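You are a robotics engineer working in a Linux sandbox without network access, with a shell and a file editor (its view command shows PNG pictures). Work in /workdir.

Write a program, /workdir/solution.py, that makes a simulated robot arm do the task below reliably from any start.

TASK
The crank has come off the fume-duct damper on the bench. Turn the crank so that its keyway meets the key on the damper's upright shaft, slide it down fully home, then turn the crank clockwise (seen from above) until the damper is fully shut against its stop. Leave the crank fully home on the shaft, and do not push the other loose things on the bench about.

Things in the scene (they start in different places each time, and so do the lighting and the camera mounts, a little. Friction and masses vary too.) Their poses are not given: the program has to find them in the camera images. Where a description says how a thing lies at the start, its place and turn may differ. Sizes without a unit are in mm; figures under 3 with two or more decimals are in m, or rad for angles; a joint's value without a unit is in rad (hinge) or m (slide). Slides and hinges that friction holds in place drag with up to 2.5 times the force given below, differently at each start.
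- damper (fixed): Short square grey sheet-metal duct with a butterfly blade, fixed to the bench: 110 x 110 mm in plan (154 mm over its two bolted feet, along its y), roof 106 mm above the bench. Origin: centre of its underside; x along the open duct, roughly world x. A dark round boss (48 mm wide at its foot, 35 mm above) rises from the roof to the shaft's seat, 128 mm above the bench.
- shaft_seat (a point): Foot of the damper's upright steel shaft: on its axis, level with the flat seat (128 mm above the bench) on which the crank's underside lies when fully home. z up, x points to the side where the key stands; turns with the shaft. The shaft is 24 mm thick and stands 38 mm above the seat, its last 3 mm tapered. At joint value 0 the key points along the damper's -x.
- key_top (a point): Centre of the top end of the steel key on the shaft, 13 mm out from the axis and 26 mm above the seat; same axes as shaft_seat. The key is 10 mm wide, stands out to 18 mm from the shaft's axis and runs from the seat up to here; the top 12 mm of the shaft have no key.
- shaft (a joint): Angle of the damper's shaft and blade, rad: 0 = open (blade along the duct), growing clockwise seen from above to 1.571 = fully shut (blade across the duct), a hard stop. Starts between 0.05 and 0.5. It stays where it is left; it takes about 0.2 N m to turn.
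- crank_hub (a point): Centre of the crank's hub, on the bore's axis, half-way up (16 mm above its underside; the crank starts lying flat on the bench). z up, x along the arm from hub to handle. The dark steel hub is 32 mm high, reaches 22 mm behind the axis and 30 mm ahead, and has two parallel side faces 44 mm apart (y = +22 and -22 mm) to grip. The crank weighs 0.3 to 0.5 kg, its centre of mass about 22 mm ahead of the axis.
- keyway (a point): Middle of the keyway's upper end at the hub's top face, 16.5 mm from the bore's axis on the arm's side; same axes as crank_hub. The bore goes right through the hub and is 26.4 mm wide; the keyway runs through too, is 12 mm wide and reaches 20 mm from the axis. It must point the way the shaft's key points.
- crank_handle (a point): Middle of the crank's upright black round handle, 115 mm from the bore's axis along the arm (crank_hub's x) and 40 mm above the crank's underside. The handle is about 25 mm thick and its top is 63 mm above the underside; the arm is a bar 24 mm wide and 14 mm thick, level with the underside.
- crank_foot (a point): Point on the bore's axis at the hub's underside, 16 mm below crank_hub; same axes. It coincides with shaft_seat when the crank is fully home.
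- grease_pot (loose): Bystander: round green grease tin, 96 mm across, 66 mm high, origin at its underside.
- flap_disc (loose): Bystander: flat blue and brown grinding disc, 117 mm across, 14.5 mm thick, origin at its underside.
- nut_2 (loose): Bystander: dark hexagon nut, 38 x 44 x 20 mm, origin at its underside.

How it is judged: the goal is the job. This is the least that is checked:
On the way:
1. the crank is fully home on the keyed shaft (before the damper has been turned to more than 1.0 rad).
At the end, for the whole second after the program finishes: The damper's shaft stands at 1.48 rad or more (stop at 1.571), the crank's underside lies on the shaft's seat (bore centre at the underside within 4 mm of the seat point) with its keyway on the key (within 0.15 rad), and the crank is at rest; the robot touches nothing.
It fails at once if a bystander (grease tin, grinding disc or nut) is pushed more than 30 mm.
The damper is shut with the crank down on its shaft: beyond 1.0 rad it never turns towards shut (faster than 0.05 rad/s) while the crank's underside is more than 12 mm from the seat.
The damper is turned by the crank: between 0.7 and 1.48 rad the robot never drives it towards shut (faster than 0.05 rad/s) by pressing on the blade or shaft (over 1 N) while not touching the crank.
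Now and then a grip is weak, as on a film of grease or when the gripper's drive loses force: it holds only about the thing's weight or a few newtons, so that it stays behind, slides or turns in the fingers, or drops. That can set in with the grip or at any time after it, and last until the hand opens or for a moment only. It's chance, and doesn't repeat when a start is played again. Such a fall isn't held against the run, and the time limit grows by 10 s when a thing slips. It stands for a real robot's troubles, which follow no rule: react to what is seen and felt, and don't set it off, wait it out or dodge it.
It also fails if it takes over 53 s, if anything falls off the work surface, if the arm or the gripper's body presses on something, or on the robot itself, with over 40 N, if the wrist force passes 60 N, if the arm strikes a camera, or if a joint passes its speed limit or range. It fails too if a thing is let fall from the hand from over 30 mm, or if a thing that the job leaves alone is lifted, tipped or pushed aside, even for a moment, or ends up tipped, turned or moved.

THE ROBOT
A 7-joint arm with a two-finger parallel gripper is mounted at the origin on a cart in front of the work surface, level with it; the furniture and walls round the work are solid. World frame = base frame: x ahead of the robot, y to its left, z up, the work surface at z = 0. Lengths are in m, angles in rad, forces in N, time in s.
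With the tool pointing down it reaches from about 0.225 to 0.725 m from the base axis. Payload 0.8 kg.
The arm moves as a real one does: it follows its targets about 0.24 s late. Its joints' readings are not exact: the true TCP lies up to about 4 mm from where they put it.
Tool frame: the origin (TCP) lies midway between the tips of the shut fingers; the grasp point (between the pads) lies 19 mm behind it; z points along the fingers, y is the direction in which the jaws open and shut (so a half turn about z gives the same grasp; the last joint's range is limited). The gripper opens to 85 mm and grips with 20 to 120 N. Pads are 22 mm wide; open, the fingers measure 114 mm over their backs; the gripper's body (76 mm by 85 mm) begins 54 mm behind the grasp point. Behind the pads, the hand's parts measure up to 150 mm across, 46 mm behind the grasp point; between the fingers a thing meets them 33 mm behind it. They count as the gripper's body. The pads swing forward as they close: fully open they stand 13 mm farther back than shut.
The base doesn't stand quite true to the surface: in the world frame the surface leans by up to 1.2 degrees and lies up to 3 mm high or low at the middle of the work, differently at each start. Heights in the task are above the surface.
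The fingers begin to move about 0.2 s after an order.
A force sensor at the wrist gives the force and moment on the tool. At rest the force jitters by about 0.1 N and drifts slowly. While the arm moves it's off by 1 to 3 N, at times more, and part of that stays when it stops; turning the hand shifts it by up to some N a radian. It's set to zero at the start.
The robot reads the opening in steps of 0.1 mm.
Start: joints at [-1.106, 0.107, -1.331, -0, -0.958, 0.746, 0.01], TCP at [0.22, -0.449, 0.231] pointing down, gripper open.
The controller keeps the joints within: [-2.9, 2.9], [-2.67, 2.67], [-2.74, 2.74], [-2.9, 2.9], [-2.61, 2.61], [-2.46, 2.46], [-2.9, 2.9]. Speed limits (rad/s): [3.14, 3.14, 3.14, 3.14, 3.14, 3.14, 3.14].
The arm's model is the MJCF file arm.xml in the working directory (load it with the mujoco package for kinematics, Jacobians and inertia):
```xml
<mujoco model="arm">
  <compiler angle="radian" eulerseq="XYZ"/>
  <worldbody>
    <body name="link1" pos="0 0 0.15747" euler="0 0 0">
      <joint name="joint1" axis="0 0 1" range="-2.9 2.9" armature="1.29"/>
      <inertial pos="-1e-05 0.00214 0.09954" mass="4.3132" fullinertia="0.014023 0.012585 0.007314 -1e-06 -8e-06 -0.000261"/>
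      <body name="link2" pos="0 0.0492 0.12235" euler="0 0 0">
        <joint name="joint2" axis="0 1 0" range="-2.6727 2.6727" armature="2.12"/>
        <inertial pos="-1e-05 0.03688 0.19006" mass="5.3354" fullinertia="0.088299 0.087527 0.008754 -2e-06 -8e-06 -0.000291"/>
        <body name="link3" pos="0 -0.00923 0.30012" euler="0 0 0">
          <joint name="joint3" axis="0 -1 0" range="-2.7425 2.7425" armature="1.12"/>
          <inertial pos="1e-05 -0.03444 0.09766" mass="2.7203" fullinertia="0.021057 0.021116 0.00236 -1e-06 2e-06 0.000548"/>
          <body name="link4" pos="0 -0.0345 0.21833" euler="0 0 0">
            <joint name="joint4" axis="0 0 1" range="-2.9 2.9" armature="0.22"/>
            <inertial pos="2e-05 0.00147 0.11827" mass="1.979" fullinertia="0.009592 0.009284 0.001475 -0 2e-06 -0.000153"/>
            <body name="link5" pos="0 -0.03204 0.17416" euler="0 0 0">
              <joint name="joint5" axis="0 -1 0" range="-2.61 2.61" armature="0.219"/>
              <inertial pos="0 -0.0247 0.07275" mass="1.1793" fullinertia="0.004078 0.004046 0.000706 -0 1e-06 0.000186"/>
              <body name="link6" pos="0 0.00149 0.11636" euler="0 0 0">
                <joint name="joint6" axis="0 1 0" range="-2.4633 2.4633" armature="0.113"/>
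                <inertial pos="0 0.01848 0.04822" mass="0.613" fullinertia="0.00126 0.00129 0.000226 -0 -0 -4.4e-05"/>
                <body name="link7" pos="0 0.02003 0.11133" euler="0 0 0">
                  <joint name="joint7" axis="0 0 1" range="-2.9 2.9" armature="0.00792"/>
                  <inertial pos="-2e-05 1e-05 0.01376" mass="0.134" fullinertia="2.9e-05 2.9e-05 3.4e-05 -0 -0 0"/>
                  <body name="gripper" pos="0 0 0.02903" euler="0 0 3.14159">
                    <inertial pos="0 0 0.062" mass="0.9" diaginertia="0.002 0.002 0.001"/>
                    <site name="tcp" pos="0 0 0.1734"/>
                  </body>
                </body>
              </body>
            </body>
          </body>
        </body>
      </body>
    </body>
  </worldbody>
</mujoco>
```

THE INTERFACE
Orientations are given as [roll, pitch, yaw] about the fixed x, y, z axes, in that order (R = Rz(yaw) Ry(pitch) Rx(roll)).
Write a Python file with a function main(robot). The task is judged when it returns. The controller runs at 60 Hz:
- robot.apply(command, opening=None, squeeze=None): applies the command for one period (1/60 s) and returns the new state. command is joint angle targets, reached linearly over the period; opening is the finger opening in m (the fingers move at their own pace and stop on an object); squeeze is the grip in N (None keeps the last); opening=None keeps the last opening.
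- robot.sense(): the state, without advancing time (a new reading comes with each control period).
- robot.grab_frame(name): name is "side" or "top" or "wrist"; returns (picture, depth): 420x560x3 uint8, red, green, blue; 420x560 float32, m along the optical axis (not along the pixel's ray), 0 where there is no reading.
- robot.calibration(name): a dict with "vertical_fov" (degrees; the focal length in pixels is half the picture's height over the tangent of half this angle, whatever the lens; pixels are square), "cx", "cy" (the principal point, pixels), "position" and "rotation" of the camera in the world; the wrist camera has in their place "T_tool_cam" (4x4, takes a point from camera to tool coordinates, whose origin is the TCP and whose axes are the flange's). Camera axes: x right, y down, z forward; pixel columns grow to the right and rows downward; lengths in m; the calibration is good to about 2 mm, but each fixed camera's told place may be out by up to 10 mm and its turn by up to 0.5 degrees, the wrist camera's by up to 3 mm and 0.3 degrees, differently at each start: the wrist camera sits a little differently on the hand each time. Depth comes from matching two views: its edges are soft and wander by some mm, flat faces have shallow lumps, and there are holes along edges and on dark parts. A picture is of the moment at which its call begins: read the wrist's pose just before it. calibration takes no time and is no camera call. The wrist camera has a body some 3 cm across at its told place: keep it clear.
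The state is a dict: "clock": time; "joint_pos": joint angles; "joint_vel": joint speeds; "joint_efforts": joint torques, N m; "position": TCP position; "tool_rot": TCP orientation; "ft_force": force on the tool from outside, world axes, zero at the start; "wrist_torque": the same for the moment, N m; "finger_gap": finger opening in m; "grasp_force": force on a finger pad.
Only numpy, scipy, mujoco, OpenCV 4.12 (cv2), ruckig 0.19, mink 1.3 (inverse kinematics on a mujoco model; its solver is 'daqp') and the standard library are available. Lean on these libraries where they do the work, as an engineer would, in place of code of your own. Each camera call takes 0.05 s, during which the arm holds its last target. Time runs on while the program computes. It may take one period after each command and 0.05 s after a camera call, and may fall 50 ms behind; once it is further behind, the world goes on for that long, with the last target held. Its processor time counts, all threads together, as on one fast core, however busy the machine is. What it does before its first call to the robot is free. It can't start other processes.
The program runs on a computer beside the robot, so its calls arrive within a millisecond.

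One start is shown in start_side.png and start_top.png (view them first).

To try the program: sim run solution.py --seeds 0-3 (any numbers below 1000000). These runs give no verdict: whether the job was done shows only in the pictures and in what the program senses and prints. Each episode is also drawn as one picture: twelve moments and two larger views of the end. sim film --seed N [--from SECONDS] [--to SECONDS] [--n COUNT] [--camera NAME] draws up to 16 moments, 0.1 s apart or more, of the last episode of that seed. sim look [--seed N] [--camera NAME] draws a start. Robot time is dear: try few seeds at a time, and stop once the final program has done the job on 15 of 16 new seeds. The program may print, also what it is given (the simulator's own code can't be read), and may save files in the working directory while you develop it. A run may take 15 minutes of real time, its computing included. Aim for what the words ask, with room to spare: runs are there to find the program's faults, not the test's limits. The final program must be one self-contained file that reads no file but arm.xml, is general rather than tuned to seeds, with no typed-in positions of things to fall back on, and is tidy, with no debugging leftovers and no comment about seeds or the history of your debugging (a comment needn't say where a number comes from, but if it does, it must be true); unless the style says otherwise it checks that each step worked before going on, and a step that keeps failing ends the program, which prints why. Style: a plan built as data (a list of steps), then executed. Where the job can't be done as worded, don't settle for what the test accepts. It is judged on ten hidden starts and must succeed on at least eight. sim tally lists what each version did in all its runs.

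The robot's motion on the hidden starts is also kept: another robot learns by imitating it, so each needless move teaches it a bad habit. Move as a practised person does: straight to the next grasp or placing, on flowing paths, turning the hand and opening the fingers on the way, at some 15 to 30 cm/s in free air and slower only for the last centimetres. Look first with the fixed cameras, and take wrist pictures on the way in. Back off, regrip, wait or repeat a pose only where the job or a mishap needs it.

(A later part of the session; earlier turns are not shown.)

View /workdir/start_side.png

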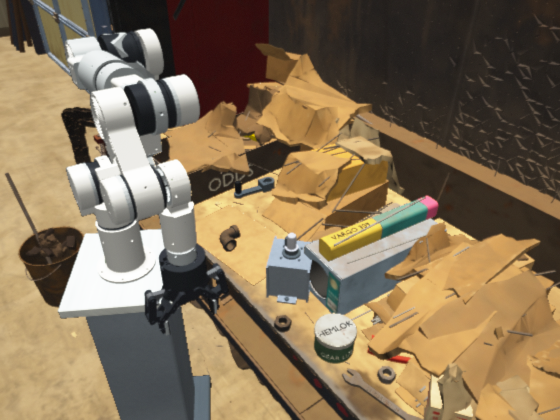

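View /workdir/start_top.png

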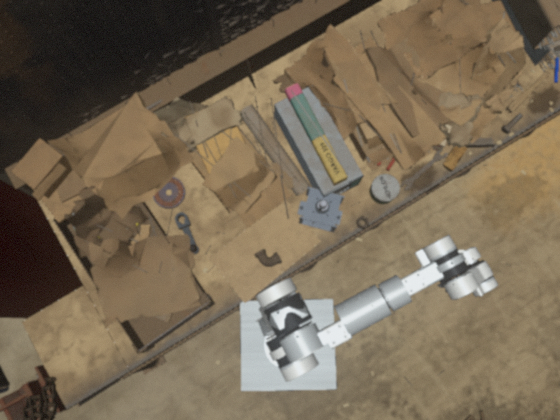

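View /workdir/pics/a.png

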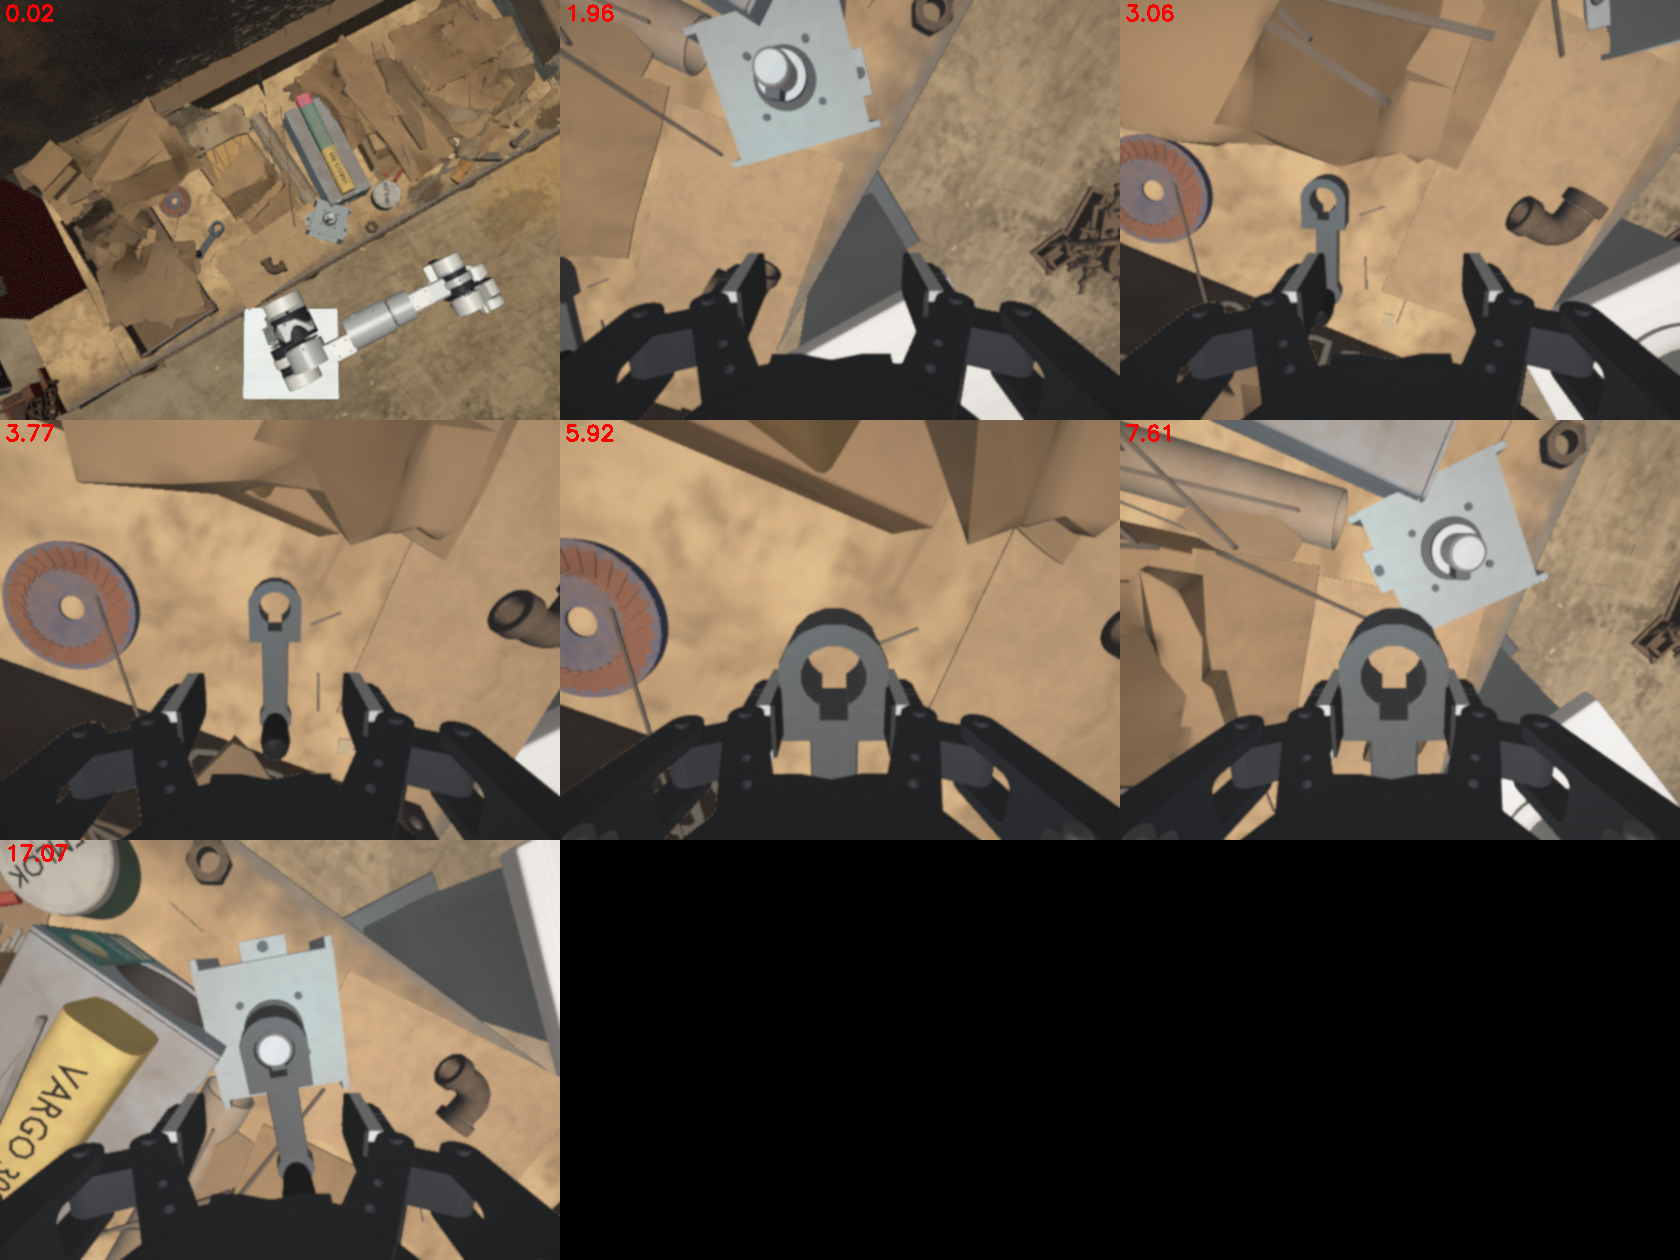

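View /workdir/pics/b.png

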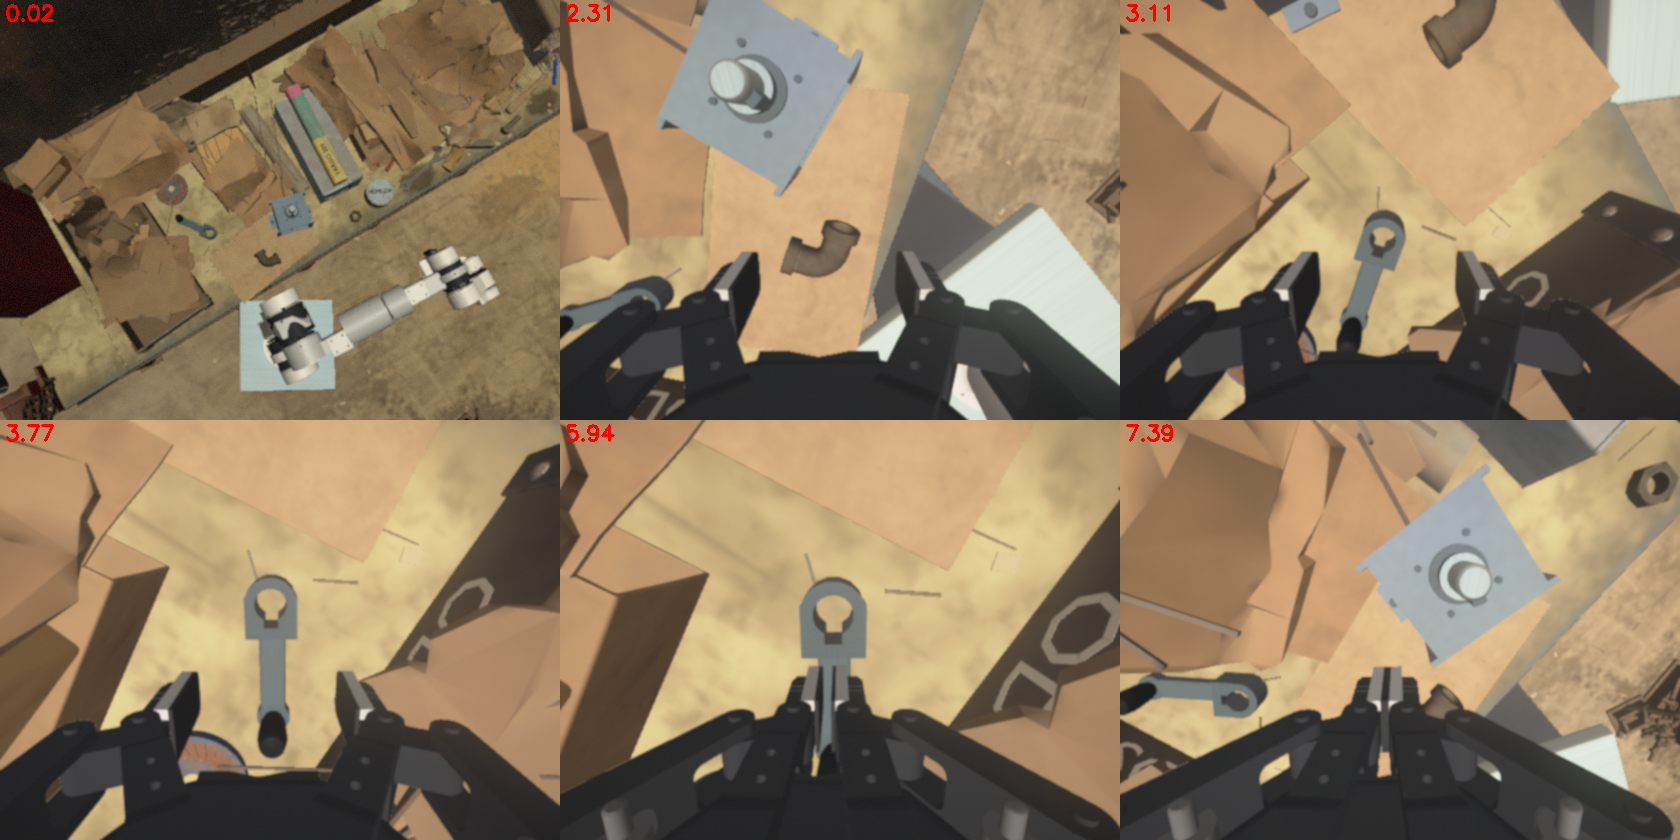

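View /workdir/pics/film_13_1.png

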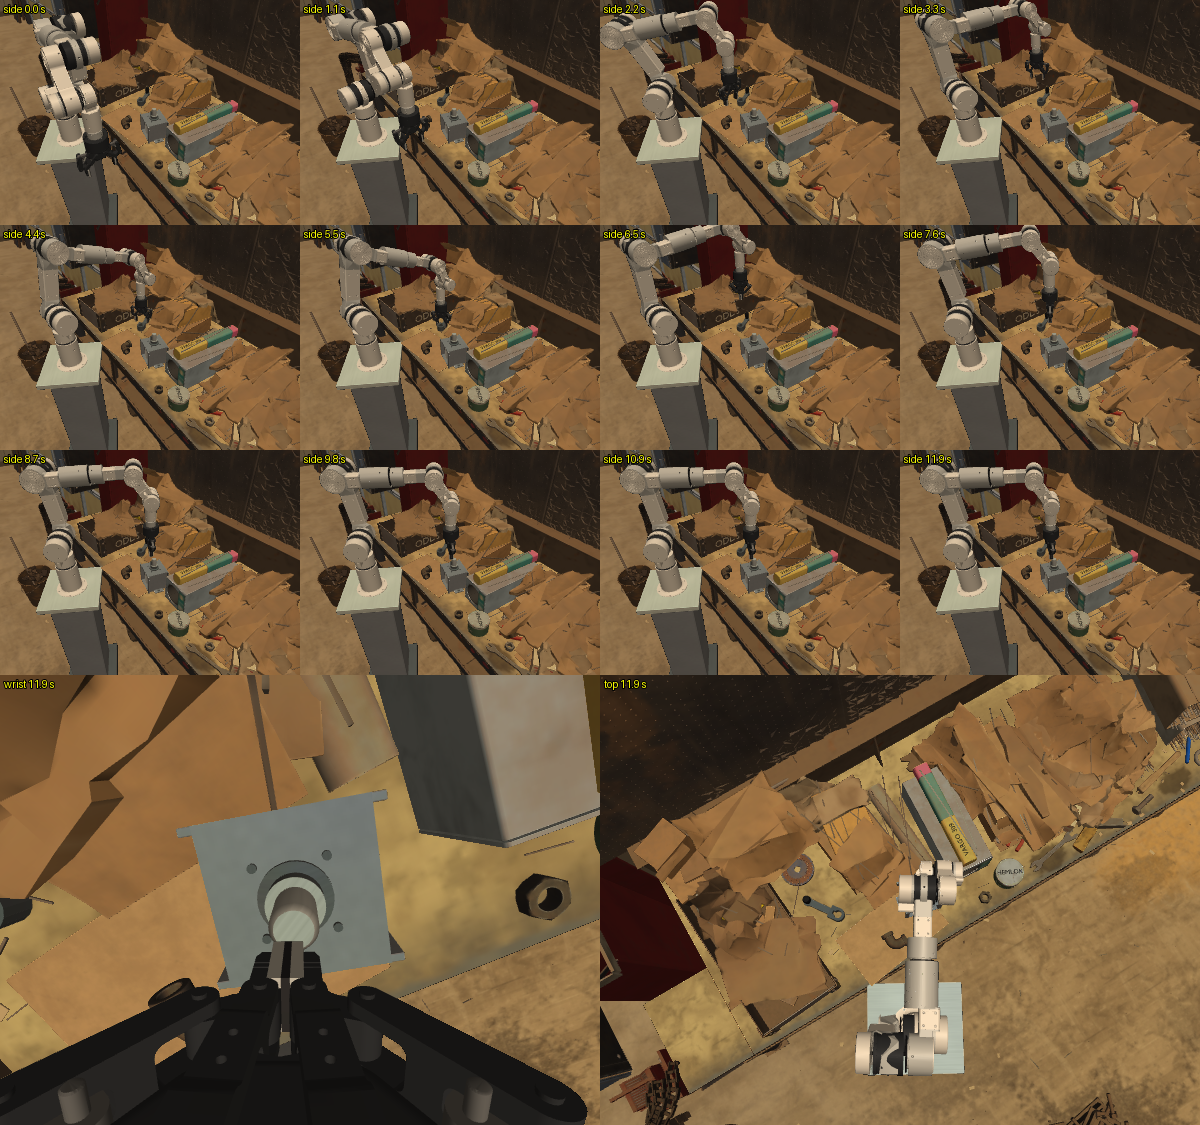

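```bash
cd /workdir; cat > t2.py <<'E'
from t1 import *
def pics(tag):
    d=pickle.load(open('data/run_%s.pkl'%tag,'rb'))
    return [fixedpic(f,c) if n!='wrist' else wpic((0,st,f),c) for n,st,f,c in d['pics']]
if __name__=='__main__':
  out=[]
  for tag,i,D in [('9136',1,[0.442,-0.1266,0.0043,0.0061,0.0032,-0.3142]),('1824',1,[0.4439,-0.0192,0.0015,0.0094,0.0067,0.3142]),('9136',6,[0.442,-0.1266,0.0043+.054,0.0061,0.0032,-0.3142])]:
    p=pics(tag)[i]; x,y=grid(.07,.07,.00025)
    im=p.colour(np.array(D),at_height(x,y,ROOF)).astype(np.uint8)[...,::-1].copy()
    cv2.rectangle(im,(60,60),(500,500),(0,0,255),1); out.append(im)
  cv2.imwrite('pics/a.png',np.hstack(out))
E
python t2.py
```

View /workdir/pics/a.png

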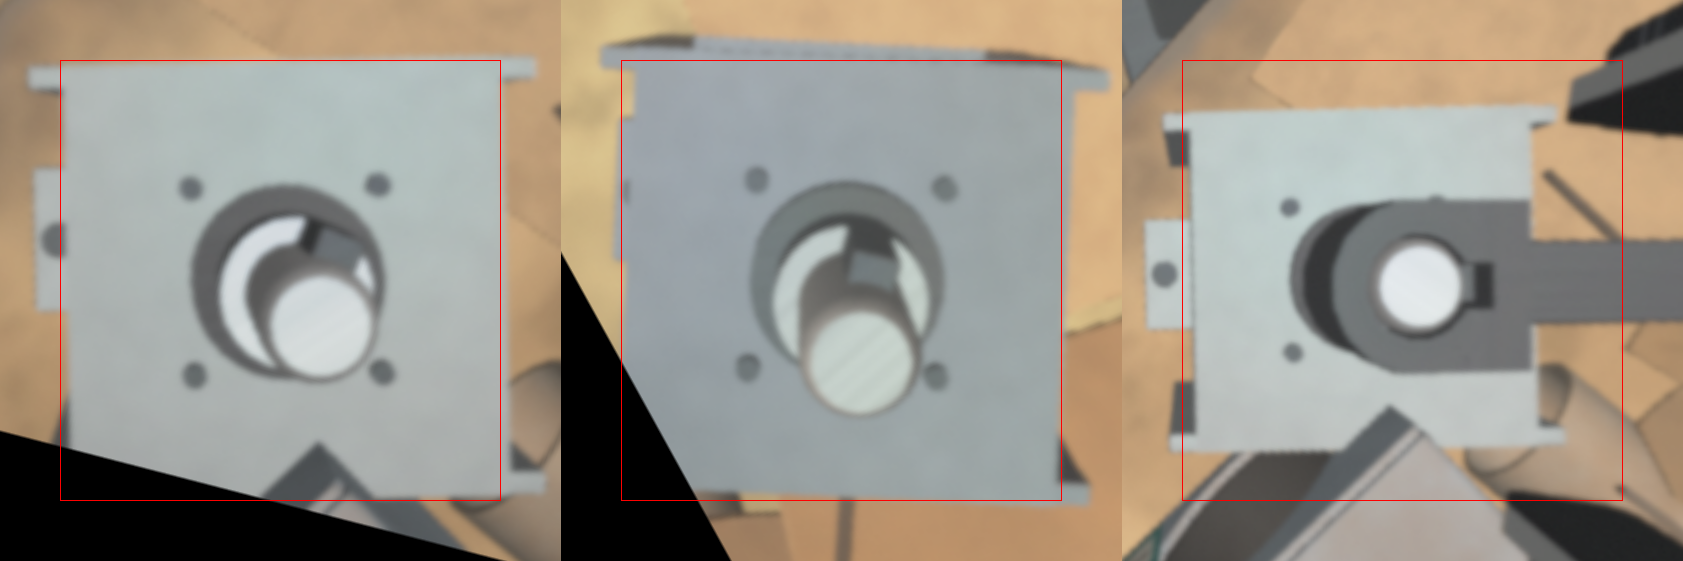

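```bash
cd /workdir; python - <<'E'
s=open('part1.py').read()
s=s.replace('''SHAFT_END = arc(0.01, 0, 2 * np.pi, 40)
''','''SHAFT_END = arc(0.01, 0, 2 * np.pi, 40)
ROOF_OUTLINE = np.vstack([line((d, -0.05), (d, 0.05), (1, 0), 20) for d in (-0.055, 0.055)]
                         + [line((-0.045, d), (0.045, d), (0, 1), 20) for d in (-0.055, 0.055)])
''')
s=s.replace('''def fit_bench(points):''','''def crank_lift(picture, seat):
    """How far above the seat a crank sits on the shaft, or None if none is on it."""
    top = offset(seat, z=HUB_TOP + 0.015)
    seen = picture.surface(top, at_height(*grid(0.035, 0.035, 0.001), 0)).reshape(-1, 3)
    r, lift = np.hypot(seen[:, 0], seen[:, 1]), seen[:, 2] + 0.015
    ring = (r > 0.016) & (r < 0.021) & (lift > -0.004) & (lift < SHAFT_TOP + 0.004)
    sectors = np.unique(np.floor(np.arctan2(seen[ring, 1], seen[ring, 0]) / (np.pi / 6)))
    return float(np.median(lift[ring])) if ring.sum() > 150 and len(sectors) >= 8 else None


def find_crank_on_shaft(picture, seat):
    """The pose of a crank that sits on the shaft, home or not, or None."""
    lift = crank_lift(picture, seat)
    if lift is None:
        return None
    foot = offset(seat, z=lift)
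    turns = np.radians(np.arange(-180, 180, 2))
    u, v = grid(0.012, 0.018, 0.002).reshape(2, -1)
    x, y = turned(u + 0.018, v, -turns[:, None])
    front = abs(picture.surface(foot, at_height(x, y, HUB_TOP))[..., 2] - HUB_TOP) < 0.006
    u, v = grid(0.024, 0.01, 0.002).reshape(2, -1)
    x, y = turned(u + 0.06, v, -turns[:, None])
    arm = abs(picture.surface(foot, at_height(x, y, ARM_TOP))[..., 2] - ARM_TOP) < 0.007
    rough = offset(foot, turn=turns[np.argmax(front.mean(axis=1) + arm.mean(axis=1))])
    exact = fit_hub(picture, rough)
    return rough if exact is None else exact


def fit_bench(points):''')
s=s.replace('''    """A step's check failed; `resume` names the step from which to try again."""

    def __init__(self, why, resume):
        super().__init__(why)
        self.resume = resume
''','''    """A step's check failed; `mishap` names the entry of REMEDIES that deals with it."""

    def __init__(self, mishap, why):
        super().__init__(why)
        self.mishap = mishap
''')
open('part1.py','w').write(s)
s=open('part2.py').read()
s=s[:s.index('# ---------------------------------------------------------------- the job')]
open('part2.py','w').write(s)
E
cat > part3.py <<'E'
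# ---------------------------------------------------------------- the job

GRIP_X, GRIP_Z = 0.014, 0.004  # the TCP in the crank's frame: in the middle of the hub's flats
OPEN, SQUEEZE = 0.064, 80.0
CAMERA_BEHIND = 0.066  # from the TCP, against the hand's heading
HOME = 0.0025  # the most that a crank which is fully home may seem to stand above the seat
STOP_MOMENT = 1.0  # N m; twice what the stiffest shaft takes
HAND_OUTLINE = at_height(*grid(0.02, 0.05, 0.01), 0).reshape(-1, 3)
LOAD_OUTLINE = np.vstack([HAND_OUTLINE, at_height(*grid(0.075, 0.015, 0.015), 0).reshape(-1, 3) + (0.04, 0, 0)])


class Job:
    """The steps, and what is known so far. `seat` has the key's heading."""

    def __init__(self, robot):
        self.arm = Arm(robot)
        self.clutter = self.bench = self.damper = self.seat = self.crank = None
        self.top_error = np.zeros(6)  # what the wrist camera adds to the overhead camera's places
        self.held = None  # the crank's frame in the hand's frame
        self.on_shaft = False

    # ---- where the hand should be

    def grip_pose(self):
        return reachable(offset(self.crank, GRIP_X, 0, GRIP_Z))

    def hand_for(self, crank):
        return reachable(pose_of(matrix(crank) @ np.linalg.inv(self.held), crank[5]))

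    def held_crank(self, hand):
        return pose_of(matrix(hand) @ self.held, hand[5])

    def lift(self):
        """The held crank's height above the seat, by the joints."""
        return self.held_crank(self.arm.pose)[2] - self.seat[2]

    def about_shaft(self, hand, angle):
        """`hand` swung about the held crank's bore, anticlockwise seen from above."""
        bore = self.held_crank(hand)[:3]
        R = Rotation.from_rotvec(angle * matrix(self.seat)[:3, 2]).as_matrix()
        swing = np.block([[R, (bore - R @ bore)[:, None]], [np.zeros(3), 1]])
        return pose_of(swing @ matrix(hand), hand[5] + angle)

    def past_shut(self, heading):
        return wrap(self.damper[5] + np.pi - SHUT - heading)

    def travel(self, goal, outline):
        """Start for `goal`, or for a place above it that clears the clutter on the way."""
        arm = self.arm
        if distance(arm.goal, goal) < 0.03 and abs(arm.goal[5] - goal[5]) < 0.3:
            height = max(goal[2], arm.goal[2])
        else:
            height = max(goal[2], self.clutter.highest_on_way(arm.goal, goal, outline) + 0.025)
        if height > arm.goal[2] + 0.03:
            arm.move(raised(arm.goal, height))
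            arm.run(early=RAMP)
        arm.move(raised(goal, height))

    def head_for_crank(self):
        self.travel(offset(self.grip_pose(), z=0.08 if self.on_shaft else 0.16), HAND_OUTLINE)

    # ---- what the cameras and fingers tell

    def sight_key(self, picture):
        damper = find_damper(picture, self.damper, (0.04, 0.04), 0.003, np.radians(np.arange(-15, 16, 3)))
        seat = None if damper is None else fit_shaft(picture, offset(damper, z=SEAT))
        if seat is None:
            return False
        roof, _ = fit_outline(picture, offset(seat, z=ROOF - SEAT), ROOF_OUTLINE, (0.004, 0.002))
        key = fit_key(picture, seat, roof[5] + np.pi - np.arange(-0.15, SHUT + 0.15, 0.04))
        print('key', damper, roof, _, seat, key, picture.eye)  #DEV
        if key is None:
            return False
        self.damper = np.r_[offset(seat, z=-SEAT)[:5], roof[5]]
        self.seat = np.r_[seat[:5], key]
        return True

    def sight_crank(self, picture, reach, turns, step=0.003):
        if self.on_shaft:
            crank = find_crank_on_shaft(picture, self.seat)
        else:
            self.bench = fit_bench(picture.cloud(5))
            guess = on_plane(self.bench, self.crank[:2], 0, self.crank[5])
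            crank = find_crank(picture, guess, (reach, reach), step, np.radians(turns), 0.008)
            exact = None if crank is None else fit_hub(picture, crank)
            print('crank', crank, exact, find_crank.score, getattr(fit_hub, 'support', 0))  #DEV
            crank = crank if exact is None else exact
        if crank is not None:
            self.crank = crank
        return crank is not None

    def sight_held(self, picture, hand):
        """Measure how the crank sits in the fingers; False if it is not fit to be mounted."""
        crank = fit_hub(picture, self.held_crank(hand), free_tilt=True)
        print('held', crank is not None and pose_of(np.linalg.inv(matrix(hand)) @ matrix(crank), 0), getattr(fit_hub, 'support', 0))  #DEV
        if crank is None:
            return False
        held = pose_of(np.linalg.inv(matrix(hand)) @ matrix(crank), 0)
        # Tilts as small as this are the depth picture's lumps; the pads allow no roll at all.
        pitch = held[4] if abs(held[4]) > 0.05 else 0.0
        top = place(held, np.array([0, 0, HUB_TOP]))
        self.held = matrix(offset(np.r_[top, 0, pitch, held[5]], z=-HUB_TOP))
        return abs(pitch) < 0.25 and held[2] > -0.02

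    def feel_grip(self):
        if self.arm.gap < 0.036:
            raise StepFailed("lost", "the crank slipped out of the fingers")

    # ---- the steps of the plan

    def survey(self):
        """Find damper, crank and clutter in the overhead picture."""
        picture = self.arm.picture("top")
        cloud = picture.cloud(1)
        self.clutter, self.bench = HeightMap(cloud), fit_bench(cloud[::7])
        self.damper = find_damper(picture, on_plane(self.bench, WORK_MIDDLE, 0, 0), WORK_REACH, 0.005,
                                  np.radians(np.arange(-42, 43, 6)))
        self.crank = find_crank_from_above(picture, self.bench)
        print('survey', self.damper, self.crank, find_crank.score)  #DEV
        if self.damper is None or self.crank is None:
            raise StepFailed("unsurveyed", "the overhead camera does not show both damper and crank")

    def view_key(self):
        """Pass the damper with the camera on the key's side, and measure shaft and key."""
        arm, rough = self.arm, self.damper
        arm.opening = OPEN
        eye = offset(rough, x=-0.035, z=SEAT + SHAFT_TOP + 0.05)
        heading = wrist_heading(rough) + 0.25 * (reachable(self.crank)[5] - wrist_heading(self.crank))
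        view = offset(np.r_[eye[:5], heading], x=CAMERA_BEHIND)
        arm.move(view)
        arm.run(early=RAMP)
        self.head_for_crank()
        arm.wait(0.4)
        if not self.sight_key(arm.picture()):
            arm.move(view)
            arm.run()
            if not self.sight_key(arm.picture()):
                raise StepFailed("key unseen", "the wrist camera does not show the shaft and its key")
        self.top_error[:2] = self.damper[:2] - rough[:2]
        self.crank = self.crank + self.top_error

    def reach_crank(self):
        """Come down round the hub, correcting the aim from two pictures on the way."""
        arm = self.arm
        arm.opening = OPEN
        if distance(arm.goal, self.grip_pose()) > 0.04 or abs(arm.goal[5] - self.grip_pose()[5]) > 0.1:
            self.head_for_crank()
        arm.run(early=0.3)
        if not self.sight_crank(arm.picture(), 0.04, np.arange(-15, 16, 5)):
            raise StepFailed("lost", "the crank is not where it was expected")
        arm.move(raised(self.grip_pose(), arm.goal[2]), ramp=0.25)
        arm.move(offset(self.grip_pose(), z=0.035), speed=0.2)
        if arm.pose[2] > self.crank[2] + 0.165:
            arm.run(lambda: arm.pose[2] < self.crank[2] + 0.15)
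            self.sight_crank(arm.picture(), 0.015, np.arange(-5, 6, 5))
            arm.move(offset(self.grip_pose(), z=0.035), ramp=0.15)
        arm.tare()

        def blocked():
            return np.linalg.norm(arm.force) > 12

        if not arm.run(blocked, early=0.3):
            arm.move(self.grip_pose(), speed=0.07, ramp=0.25)
        if arm.run(blocked, early=-0.05):
            arm.halt()
            raise StepFailed("lost", "the hand met something on its way down")

    def grip(self):
        arm = self.arm
        arm.opening, arm.squeeze = 0.0, SQUEEZE
        arm.wait(0.8, lambda: arm.state["grasp_force"] > 0.6 * SQUEEZE)
        arm.wait(0.05)
        print('grip', arm.gap, arm.state['grasp_force'])  #DEV
        if not 0.038 < arm.gap < 0.050:
            raise StepFailed("lost", f"the fingers closed to {arm.gap * 1e3:.0f} mm, not on the hub's flats")
        if arm.state["grasp_force"] < 0.5 * SQUEEZE:
            raise StepFailed("weak", "the grip is weak")
        self.held = np.linalg.inv(matrix(arm.pose)) @ matrix(self.crank)
        arm.watch = self.feel_grip

    def carry(self):
        """Bring the bore over the shaft, measuring both with the wrist camera on the way."""
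        if self.on_shaft:
            return
        arm = self.arm
        self.travel(self.hand_for(offset(self.seat, z=SHAFT_TOP + 0.045)), LOAD_OUTLINE)
        arm.run(lambda: distance(self.held_crank(arm.pose), self.seat) < 0.06)
        picture = arm.picture()
        if not self.sight_held(picture, arm.pose):
            raise StepFailed("askew", "the crank has shifted in the fingers")
        seat = fit_shaft(picture, self.seat)
        print('seat', seat, self.seat)  #DEV
        self.seat = self.seat if seat is None else seat
        arm.move(self.hand_for(offset(self.seat, z=SHAFT_TOP + 0.01)), speed=0.15, ramp=0.4)
        arm.run(early=0.2)
        if not self.sight_held(arm.picture(), arm.pose):
            raise StepFailed("askew", "the crank has shifted in the fingers")
        arm.move(self.hand_for(offset(self.seat, z=SHAFT_TOP + 0.01)), speed=0.1, ramp=0.15)
        arm.run(early=0.1)

    def press_down(self):
        """Lower the crank along the shaft until something bears it; returns its lift as seen."""
        arm = self.arm
        start = self.held_crank(arm.goal)
        arm.move(self.hand_for(offset(start, z=self.seat[2] - 0.005 - start[2])), speed=0.032, ramp=0.15)
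        arm.run(lambda: arm.force[2] > 8)
        arm.halt(2)
        lift = crank_lift(arm.picture(), self.seat)
        print('pressed', lift, self.lift(), arm.force, arm.moment)  #DEV
        return lift

    def feel_for_key(self):
        """Twist the crank to and fro, lightly pressed on the key's top, until the keyway takes it."""
        arm = self.arm
        level, angle = self.lift(), 0.0
        for end in (0.14, -0.14):
            while abs(end - angle) > 0.005:
                step = np.sign(end - angle) * 0.25 * PERIOD
                angle += step
                arm.base = self.about_shaft(arm.base, step)
                arm.base[2] += np.clip(0.002 * (arm.force[2] - 6), -0.01, 0.01) * PERIOD
                arm.tick()
                if self.lift() < level - 0.002:
                    arm.halt(5)
                    return True
        return False

    def slide_home(self):
        arm = self.arm
        if self.on_shaft and self.lift() < HOME:
            return
        arm.tare()
        lift = self.press_down()
        if lift is None or lift > SHAFT_TOP - 0.005:
            raise StepFailed("missed", "the bore missed the shaft")
        self.on_shaft = True
        if lift > HOME and lift > self.lift() + 0.004:
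            raise StepFailed("lost", "the fingers slid down the hub")
        if lift > KEY_TOP - 0.005:
            if not self.feel_for_key():
                raise StepFailed("missed", "the keyway did not find the key")
            lift = self.press_down()
        if lift is None or lift > HOME:
            raise StepFailed("missed", "the crank stuck before it was home")

    def turn(self):
        """Turn clockwise, slowly for the last of the way, until the stop is felt; then ease off."""
        arm = self.arm
        arm.tare()
        rate, gap = 0.0, arm.gap
        while arm.moment[2] < STOP_MOMENT:
            past = self.past_shut(self.held_crank(arm.base)[5])
            if past > 0.4 or arm.gap > gap + 0.003:
                arm.halt(5)
                raise StepFailed("lost", "the crank turned in the fingers")
            rate = min(rate + 3.0 * PERIOD, np.clip(0.25 + 4 * (0.05 - past), 0.25, 1.0))
            arm.base = self.about_shaft(arm.base, -rate * PERIOD)
            arm.tick()
        arm.halt(5)
        past = self.past_shut(self.held_crank(arm.pose)[5])
        print('stop', past, arm.moment, arm.force)  #DEV
        # The keyway's play takes up this much, so the shaft stays at its stop.
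        arm.move(self.about_shaft(arm.goal, 0.08), ramp=0.15)
        arm.run(early=0.0)
        if past < -0.06:
            raise StepFailed("lost", "the crank jammed before the damper was shut")

    def let_go(self):
        arm = self.arm
        arm.watch, arm.opening = None, OPEN
        arm.wait(0.8, lambda: arm.gap > 0.052)

    def withdraw(self):
        """Rise clear, and see that the crank is home and stands where the damper is shut."""
        arm = self.arm
        arm.move(offset(arm.goal, z=0.075), speed=0.2, ramp=0.4)
        arm.run(early=-0.2)
        crank = find_crank_on_shaft(arm.picture(), self.seat)
        if crank is None:
            raise StepFailed("lost", "the crank is not on the shaft")
        lift, past = crank[2] - self.seat[2], self.past_shut(crank[5])
        print(f"crank {lift * 1e3:+.1f} mm from the seat, {past:+.3f} rad from the shut heading")
        if lift > HOME or past < -0.05:
            raise StepFailed("lost", "the crank is not home with the damper shut")

    # ---- steps that only a mishap calls for

    def find_again(self):
        """Look for the crank on the shaft, then on the bench below the hand, then from overhead."""
        arm = self.arm
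        near_shaft = distance(arm.pose, self.seat) < 0.08
        height = self.seat[2] + SHAFT_TOP + 0.04 if near_shaft else self.crank[2] + 0.12
        arm.move(raised(arm.goal, max(arm.goal[2], height)), speed=0.2, ramp=0.4)
        arm.run(early=-0.2)
        picture = arm.picture()
        self.on_shaft = crank_lift(picture, self.seat) is not None
        self.crank = offset(arm.pose, x=-GRIP_X)
        if self.sight_crank(picture, 0.12, np.arange(0, 360, 10), step=0.004):
            return
        aside = offset(self.damper, x=-0.15, y=-0.2, z=SEAT + SHAFT_TOP + 0.05)
        self.travel(np.r_[aside[:5], wrist_heading(aside)], HAND_OUTLINE)
        arm.run()
        crank = find_crank_from_above(arm.picture("top"), self.bench)
        if crank is None:
            raise StepFailed("lost", "the crank does not lie flat anywhere in view")
        self.crank = crank + self.top_error

    def put_back(self):
        """Lay the crank down where it was picked up; a light grip lets it settle flat."""
        arm, place_ = self.arm, self.grip_pose()
        self.travel(offset(place_, z=0.16), LOAD_OUTLINE)
        arm.run(early=0.2)
        arm.move(offset(place_, z=0.07), speed=0.2)
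        arm.run(early=0.3)
        arm.tare()
        arm.squeeze = 20.0
        arm.move(place_, speed=0.05, ramp=0.25)
        arm.run(lambda: arm.force[2] > 15)
        arm.halt(2)

    def back_off(self):
        """Lift the crank off the shaft and draw back to measure shaft and key anew."""
        arm = self.arm
        self.on_shaft = False
        arm.move(raised(arm.goal, self.hand_for(offset(self.seat, z=SHAFT_TOP + 0.04))[2]), speed=0.08, ramp=0.3)
        arm.run(early=0.3)
        arm.move(self.hand_for(offset(self.seat, x=0.07, z=SHAFT_TOP + 0.045)), speed=0.2, ramp=0.4)
        arm.run()
        if not self.sight_key(arm.picture()):
            print("The key is not in view; keeping its last measurement.")


WORK_MIDDLE, WORK_REACH = (0.42, 0.0), (0.3, 0.6)  # the part of the bench that the arm can reach


def find_crank_from_above(picture, bench):
    return find_crank(picture, on_plane(bench, WORK_MIDDLE, 0, 0), WORK_REACH, 0.005,
                      np.radians(np.arange(0, 360, 10)), 0.06)


PLAN = [Job.survey, Job.view_key, Job.reach_crank, Job.grip, Job.carry,
        Job.slide_home, Job.turn, Job.let_go, Job.withdraw]

# For each mishap: the steps that put it right, and the step at which the plan goes on.
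REMEDIES = {
    "unsurveyed": ([], Job.survey),
    "key unseen": ([], Job.view_key),
    "weak": ([Job.let_go], Job.grip),
    "lost": ([Job.let_go, Job.find_again], Job.reach_crank),
    "askew": ([Job.put_back, Job.let_go, Job.find_again], Job.reach_crank),
    "missed": ([Job.back_off], Job.carry),
}
MAX_FAILURES = 4  # of any one step


def main(robot):
    job, steps, failures = Job(robot), list(PLAN), Counter()
    while steps:
        step = steps.pop(0)
        print('%.2f' % job.arm.state['clock'], step.__name__)  #DEV
        try:
            step(job)
        except StepFailed as failure:
            job.arm.brake()
            failures[step] += 1
            print(f"{job.arm.state['clock']:.1f} s, {step.__name__}: {failure}")
            if failures[step] == MAX_FAILURES:
                print(f"Giving up: {step.__name__} failed {MAX_FAILURES} times.")
                return
            remedy, resume = REMEDIES[failure.mishap]
            steps = remedy + PLAN[PLAN.index(resume):]
    print("Done: the damper is shut and the crank is home.")
E
python - <<'E'
s=open('/workdir/part2.py').read()
s=s.replace('''    def tick(self''','''    def brake(self):
        """Drop all legs and come to rest smoothly, a little farther along the way."""
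        here = self.target()
        coast = (self.target(PERIOD) - here) / PERIOD * 0.1
        self.base, self.legs = here, []
        self.move(here + coast, ramp=0.1)

    def tick(self''')
open('/workdir/part2.py','w').write(s)
E
cat part1.py part2.py part3.py rec.py > dev.py; sim run dev.py --seeds 22,29,42,16
```

```text
seed 22: ran (16.89 s, 0.19 s of it while the program computed)
  peaks (forces smoothed over 0.04 s; joint_speed as a share of its limit): {'wrist_N': 10.93, 'joint_speed': 0.33}
  printed:
    TAG 0400
    0.00 survey
    survey [ 0.43   -0.135   0.0082  0.0013 -0.0071  0.3142] [ 0.5183  0.3     0.0093  0.0013 -0.0071  2.618 ] 0.99289834
    0.02 view_key
    key [ 0.4366 -0.136   0.0082  0.0013 -0.0071  0.1047] [ 0.4374 -0.1354  0.1065  0.0013 -0.0071  0.0875] 0.825 [ 0.4377 -0.1348  0.1286  0.0013 -0.0071  0.1047] 2.9710700658936684 [ 0.388  -0.1645  0.3692]
    1.90 reach_crank
    crank [ 0.5248  0.3085 -0.0031 -0.012   0.0059  2.618 ] [ 0.5248  0.3072 -0.0036 -0.012   0.0059  2.5759] 0.72531885 0.5869565217391305
    crank [ 0.5248  0.3072 -0.0042 -0.0114  0.0089  2.5759] [ 0.5242  0.3081 -0.0048 -0.0114  0.0089  2.5608] 1.0466688 0.8586956521739131
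    5.38 grip
    grip 0.042688000000000004 83.65714177954942
    5.80 carry
    held [-0.0142  0.0004 -0.0052 -0.0057  0.0252 -0.001 ] 0.9130434782608695
    seat [ 0.4383 -0.1341  0.1275  0.0013 -0.0071  2.9711] [ 0.4377 -0.1348  0.1286  0.0013 -0.0071  2.9711]
    held [-0.0142  0.0003 -0.0052 -0.0081  0.0282  0.0032] 0.9347826086956522
    9.50 slide_home
    pressed 0.0002987139029547309 3.909235069843309e-05 [-3.6326 -0.5004 10.8157] [-0.2038  0.5014 -0.023 ]
    11.42 turn
    stop 0.16154999587761765 [0.0478 0.8309 1.0429] [-2.1604  3.0857 -1.6266]
    14.18 let_go
    14.47 withdraw
    crank +0.4 mm from the seat, +0.030 rad from the shut heading
    Done: the damper is shut and the crank is home.
seed 29: ran (31.85 s, 0.2 s of it while the program computed)
  peaks (forces smoothed over 0.04 s; joint_speed as a share of its limit): {'wrist_N': 15.05, 'joint_speed': 0.78}
  printed:
    TAG 8766
    0.00 survey
    survey [ 0.42   -0.085  -0.001  -0.018  -0.006  -0.3142] [ 0.3967  0.2478 -0.0071 -0.018  -0.006   0.6981] 0.99897206
    0.02 view_key
    key [ 0.4295 -0.0849 -0.001  -0.018  -0.006  -0.1047] [ 0.4287 -0.0851  0.1131 -0.018  -0.006  -0.146 ] 0.725 [ 0.4286 -0.0826  0.1351 -0.018  -0.006  -0.1047] 2.8896130734900733 [ 0.3734 -0.0843  0.3571]
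    2.23 reach_crank
    crank [ 0.4083  0.2499  0.001  -0.0316 -0.0027  0.6981] [ 0.4088  0.2525 -0.0004 -0.0316 -0.0027  0.6376] 1.0039718 0.7608695652173914
    crank [ 0.4088  0.2525  0.0001 -0.0318 -0.0005  0.6376] [ 0.409   0.2521 -0.0012 -0.0318 -0.0005  0.6558] 1.0431253 0.7608695652173914
    4.79 grip
    grip 0.04408 78.82344972827923
    5.19 carry
    held [-0.0154  0.0081 -0.0061  0.0062  0.0147 -0.429 ] 0.5108695652173914
    seat None [ 0.4286 -0.0826  0.1351 -0.018  -0.006   2.8896]
    held False 0.43478260869565216
    8.2 s, carry: the crank has shifted in the fingers
    8.19 put_back
    13.32 let_go
    13.59 find_again
    crank [ 0.4123  0.2486  0.     -0.0321  0.      6.9583] [ 0.4137  0.2489 -0.0012 -0.0321  0.      7.0028] 0.9773046 0.8804347826086957
    14.79 reach_crank
    crank [ 0.4137  0.2489  0.0001 -0.0318 -0.      7.0028] [ 0.4138  0.2489 -0.0012 -0.0318 -0.      7.0017] 1.0602838 0.8913043478260869
    16.41 grip
    grip 0.043036 82.15397674021915
    16.82 carry
    held [-0.0133  0.0014 -0.0062  0.0009  0.0166 -0.0514] 0.9130434782608695
    seat None [ 0.4286 -0.0826  0.1351 -0.018  -0.006   2.8896]
    held [-0.0132  0.0016 -0.0061  0.006   0.0185 -0.0555] 0.8586956521739131
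    20.06 slide_home
    pressed 0.033634137097261735 0.033680637292644394 [-1.4861  0.2307 11.7773] [-0.2229  0.3393 -0.0421]
    20.9 s, slide_home: the bore missed the shaft
    20.91 back_off
    key [ 0.4289 -0.0878  0.0072 -0.018  -0.006  -0.146 ] [ 0.4282 -0.0865  0.1131 -0.018  -0.006  -0.1412] 0.9 [ 0.4278 -0.0861  0.1351 -0.018  -0.006  -0.146 ] 2.8944083011180375 [ 0.4128 -0.0738  0.3674]
    22.66 carry
    held [-0.0133  0.0014 -0.0061  0.0016  0.0206 -0.0464] 0.9021739130434783
    seat [ 0.4287 -0.0864  0.1349 -0.018  -0.006   2.8944] [ 0.4278 -0.0861  0.1351 -0.018  -0.006   2.8944]
    held [-0.0133  0.0015 -0.0062  0.0056  0.0191 -0.053 ] 0.8804347826086957
    24.21 slide_home
    pressed -0.000802007803876674 -0.001048267832733596 [-2.4668  0.5327  9.1883] [ 0.1047  0.2672 -0.0047]
    26.18 turn
    stop 0.1600591065421435 [0.5488 0.3361 1.0114] [ 5.6324 -1.974  -0.2682]
    29.11 let_go
    29.39 withdraw
    crank -0.6 mm from the seat, +0.031 rad from the shut heading
    Done: the damper is shut and the crank is home.
seed 42: ran (34.54 s, 0.19 s of it while the program computed)
  peaks (forces smoothed over 0.04 s; joint_speed as a share of its limit): {'wrist_N': 16.97, 'joint_speed': 0.39}
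  printed:
    TAG 6133
    0.00 survey
    survey [ 0.44   -0.1     0.001   0.0103 -0.0079 -0.1047] [ 0.353   0.3321  0.0047  0.0103 -0.0079  5.9341] 0.51111686
    0.02 view_key
    key [ 0.446  -0.1006  0.001   0.0103 -0.0079  0.1047] [ 0.4476 -0.1006  0.1094  0.0103 -0.0079  0.1123] 0.575 [ 0.4476 -0.1006  0.1314  0.0103 -0.0079  0.1047] 3.1718983237956753 [ 0.3984 -0.1164  0.3621]
    1.90 reach_crank
    crank [0.3429 0.3428 0.0081 0.0085 0.0015 5.9341] None 0.58860654 0
    crank [0.358  0.3404 0.0077 0.0079 0.0023 5.9341] None 0.41387638 0
    4.97 grip
    grip 0.042224 89.04682874679565
    5.38 carry
    held [-0.0175 -0.0008 -0.0136  0.0013  0.023   0.0778] 0.5108695652173914
    seat None [ 0.4476 -0.1006  0.1314  0.0103 -0.0079  3.1719]
    held [-0.0167 -0.0005 -0.0136  0.0044  0.0201  0.064 ] 0.5217391304347826
    8.95 slide_home
    pressed 0.036103787493657585 0.03623126949233865 [-2.3899  0.0745 10.7036] [0.1027 0.3188 0.0124]
    9.7 s, slide_home: the bore missed the shaft
    9.72 back_off
    key [ 0.4486 -0.0993  0.0034  0.0103 -0.0079  0.1123] [ 0.4482 -0.1     0.1091  0.0103 -0.0079  0.1146] 0.7375 [ 0.448  -0.1002  0.1311  0.0103 -0.0079  0.1123] 3.1661438508588544 [ 0.4271 -0.111   0.3711]
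    11.42 carry
    held [-0.0174 -0.0009 -0.0135  0.0033  0.0224  0.0505] 0.4891304347826087
    seat [ 0.448  -0.1001  0.1308  0.0103 -0.0079  3.1661] [ 0.448  -0.1002  0.1311  0.0103 -0.0079  3.1661]
    held False 0.40217391304347827
    12.7 s, carry: the crank has shifted in the fingers
    12.68 put_back
    17.22 let_go
    17.50 find_again
    crank [0.3667 0.3414 0.0079 0.0107 0.0048 5.9342] None 0.46533883 0.40217391304347827
    18.67 reach_crank
    crank [0.3628 0.3396 0.0079 0.011  0.0049 5.9342] None 0.47316852 0.40217391304347827
    20.32 grip
    grip 0.042108 85.90575814247131
    20.75 carry
    held [-0.0141 -0.0008 -0.0074  0.01    0.0451 -0.0761] 0.4782608695652174
    seat [ 0.4479 -0.0989  0.1302  0.0103 -0.0079  3.1661] [ 0.448  -0.1001  0.1308  0.0103 -0.0079  3.1661]
    held [-0.0138 -0.0012 -0.0075  0.0011  0.0448 -0.1525] 0.5
    24.35 slide_home
    pressed 0.0370526630977132 0.0372187809563056 [-2.7975  0.6527 11.5541] [0.1701 0.406  0.0272]
    25.1 s, slide_home: the bore missed the shaft
    25.10 back_off
    key [ 0.4491 -0.0988  0.0031  0.0103 -0.0079  0.1146] [ 0.4479 -0.1     0.109   0.0103 -0.0079  0.1161] 0.725 [ 0.4478 -0.1002  0.131   0.0103 -0.0079  0.1146] 3.1676451083086743 [ 0.4312 -0.0982  0.3639]
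    26.80 carry
    held [-0.01   -0.0017 -0.0076 -0.0015  0.0594 -0.1286] 0.4891304347826087
    seat [ 0.4478 -0.1001  0.1309  0.0103 -0.0079  3.1676] [ 0.4478 -0.1002  0.131   0.0103 -0.0079  3.1676]
    held [-0.0101 -0.0024 -0.0076  0.0081  0.0595 -0.0612] 0.5108695652173914
    28.33 slide_home
    pressed 0.036168952400926574 0.036344686231393 [-1.8137 -0.2752 10.5247] [0.1175 0.3748 0.0241]
    29.1 s, slide_home: the bore missed the shaft
    29.10 back_off
    key [ 0.4488 -0.0989  0.003   0.0103 -0.0079  0.1684] [ 0.4481 -0.1     0.109   0.0103 -0.0079  0.1158] 0.825 [ 0.448  -0.1001  0.131   0.0103 -0.0079  0.1684] 3.1673845347536016 [ 0.4427 -0.1046  0.3611]
    30.82 carry
    held [-0.0095 -0.0026 -0.0075  0.0017  0.0467 -0.0647] 0.6086956521739131
    seat [ 0.4481 -0.1001  0.1307  0.0103 -0.0079  3.1674] [ 0.448  -0.1001  0.131   0.0103 -0.0079  3.1674]
    held [-0.0101 -0.0026 -0.0077  0.0092  0.0666  0.0572] 0.5
    32.35 slide_home
    pressed 0.0363779283229695 0.036480212143674334 [-2.1213 -0.4449 11.5104] [ 0.1435  0.2771 -0.0043]
    33.1 s, slide_home: the bore missed the shaft
    Giving up: slide_home failed 4 times.
seed 16: ran (16.51 s, 0.19 s of it while the program computed)
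  peaks (forces smoothed over 0.04 s; joint_speed as a share of its limit): {'wrist_N': 8.04, 'joint_speed': 0.33}
  printed:
    TAG 6360
    0.00 survey
    survey [ 0.425  -0.15    0.0127 -0.0149 -0.0008  0.2094] [ 0.3467  0.32    0.0056 -0.0149 -0.0008  5.7596] 0.76151717
    0.02 view_key
    key [ 0.4338 -0.1481  0.0127 -0.0149 -0.0008  0.1571] [ 0.437  -0.1451  0.1143 -0.0149 -0.0008  0.1558] 0.65 [ 0.4373 -0.1451  0.1363 -0.0149 -0.0008  0.1571] 3.0474332416654883 [ 0.3854 -0.1691  0.3721]
    1.72 reach_crank
    crank [ 0.3625  0.3348  0.0053 -0.0137  0.001   5.7596] [ 0.363   0.3316  0.0041 -0.0137  0.001   5.8023] 0.725191 0.7065217391304348
    crank [ 0.3644  0.3342  0.0049 -0.0132  0.0003  5.8023] None 0.5413204 0.7065217391304348
    4.93 grip
    grip 0.04234 89.65682808717247
    5.35 carry
    held [-0.0152  0.0001 -0.0073  0.0112  0.0275  0.0022] 0.8043478260869565
    seat [ 0.4376 -0.1433  0.1357 -0.0149 -0.0008  3.0474] [ 0.4373 -0.1451  0.1363 -0.0149 -0.0008  3.0474]
    held [-0.0153  0.0001 -0.0073  0.0105  0.0309  0.0011] 0.7608695652173914
    9.08 slide_home
    pressed -0.0003483528927603896 -0.0004813138201892053 [-1.9876 -0.2914  8.9503] [0.1566 0.2334 0.0008]
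    11.02 turn
    stop 0.16162376556207336 [ 0.367  -0.1421  1.0852] [-4.3966  0.7769 -1.4661]
    13.80 let_go
    14.08 withdraw
    crank -0.0 mm from the seat, +0.031 rad from the shut heading
    Done: the damper is shut and the crank is home.
seed 16 drawn, picture: /workdir/pics/film_17_16.png
seed 22 drawn, picture: /workdir/pics/film_17_22.png
seed 29 drawn, picture: /workdir/pics/film_17_29.png
seed 42 drawn, picture: /workdir/pics/film_17_42.png
4 run
```

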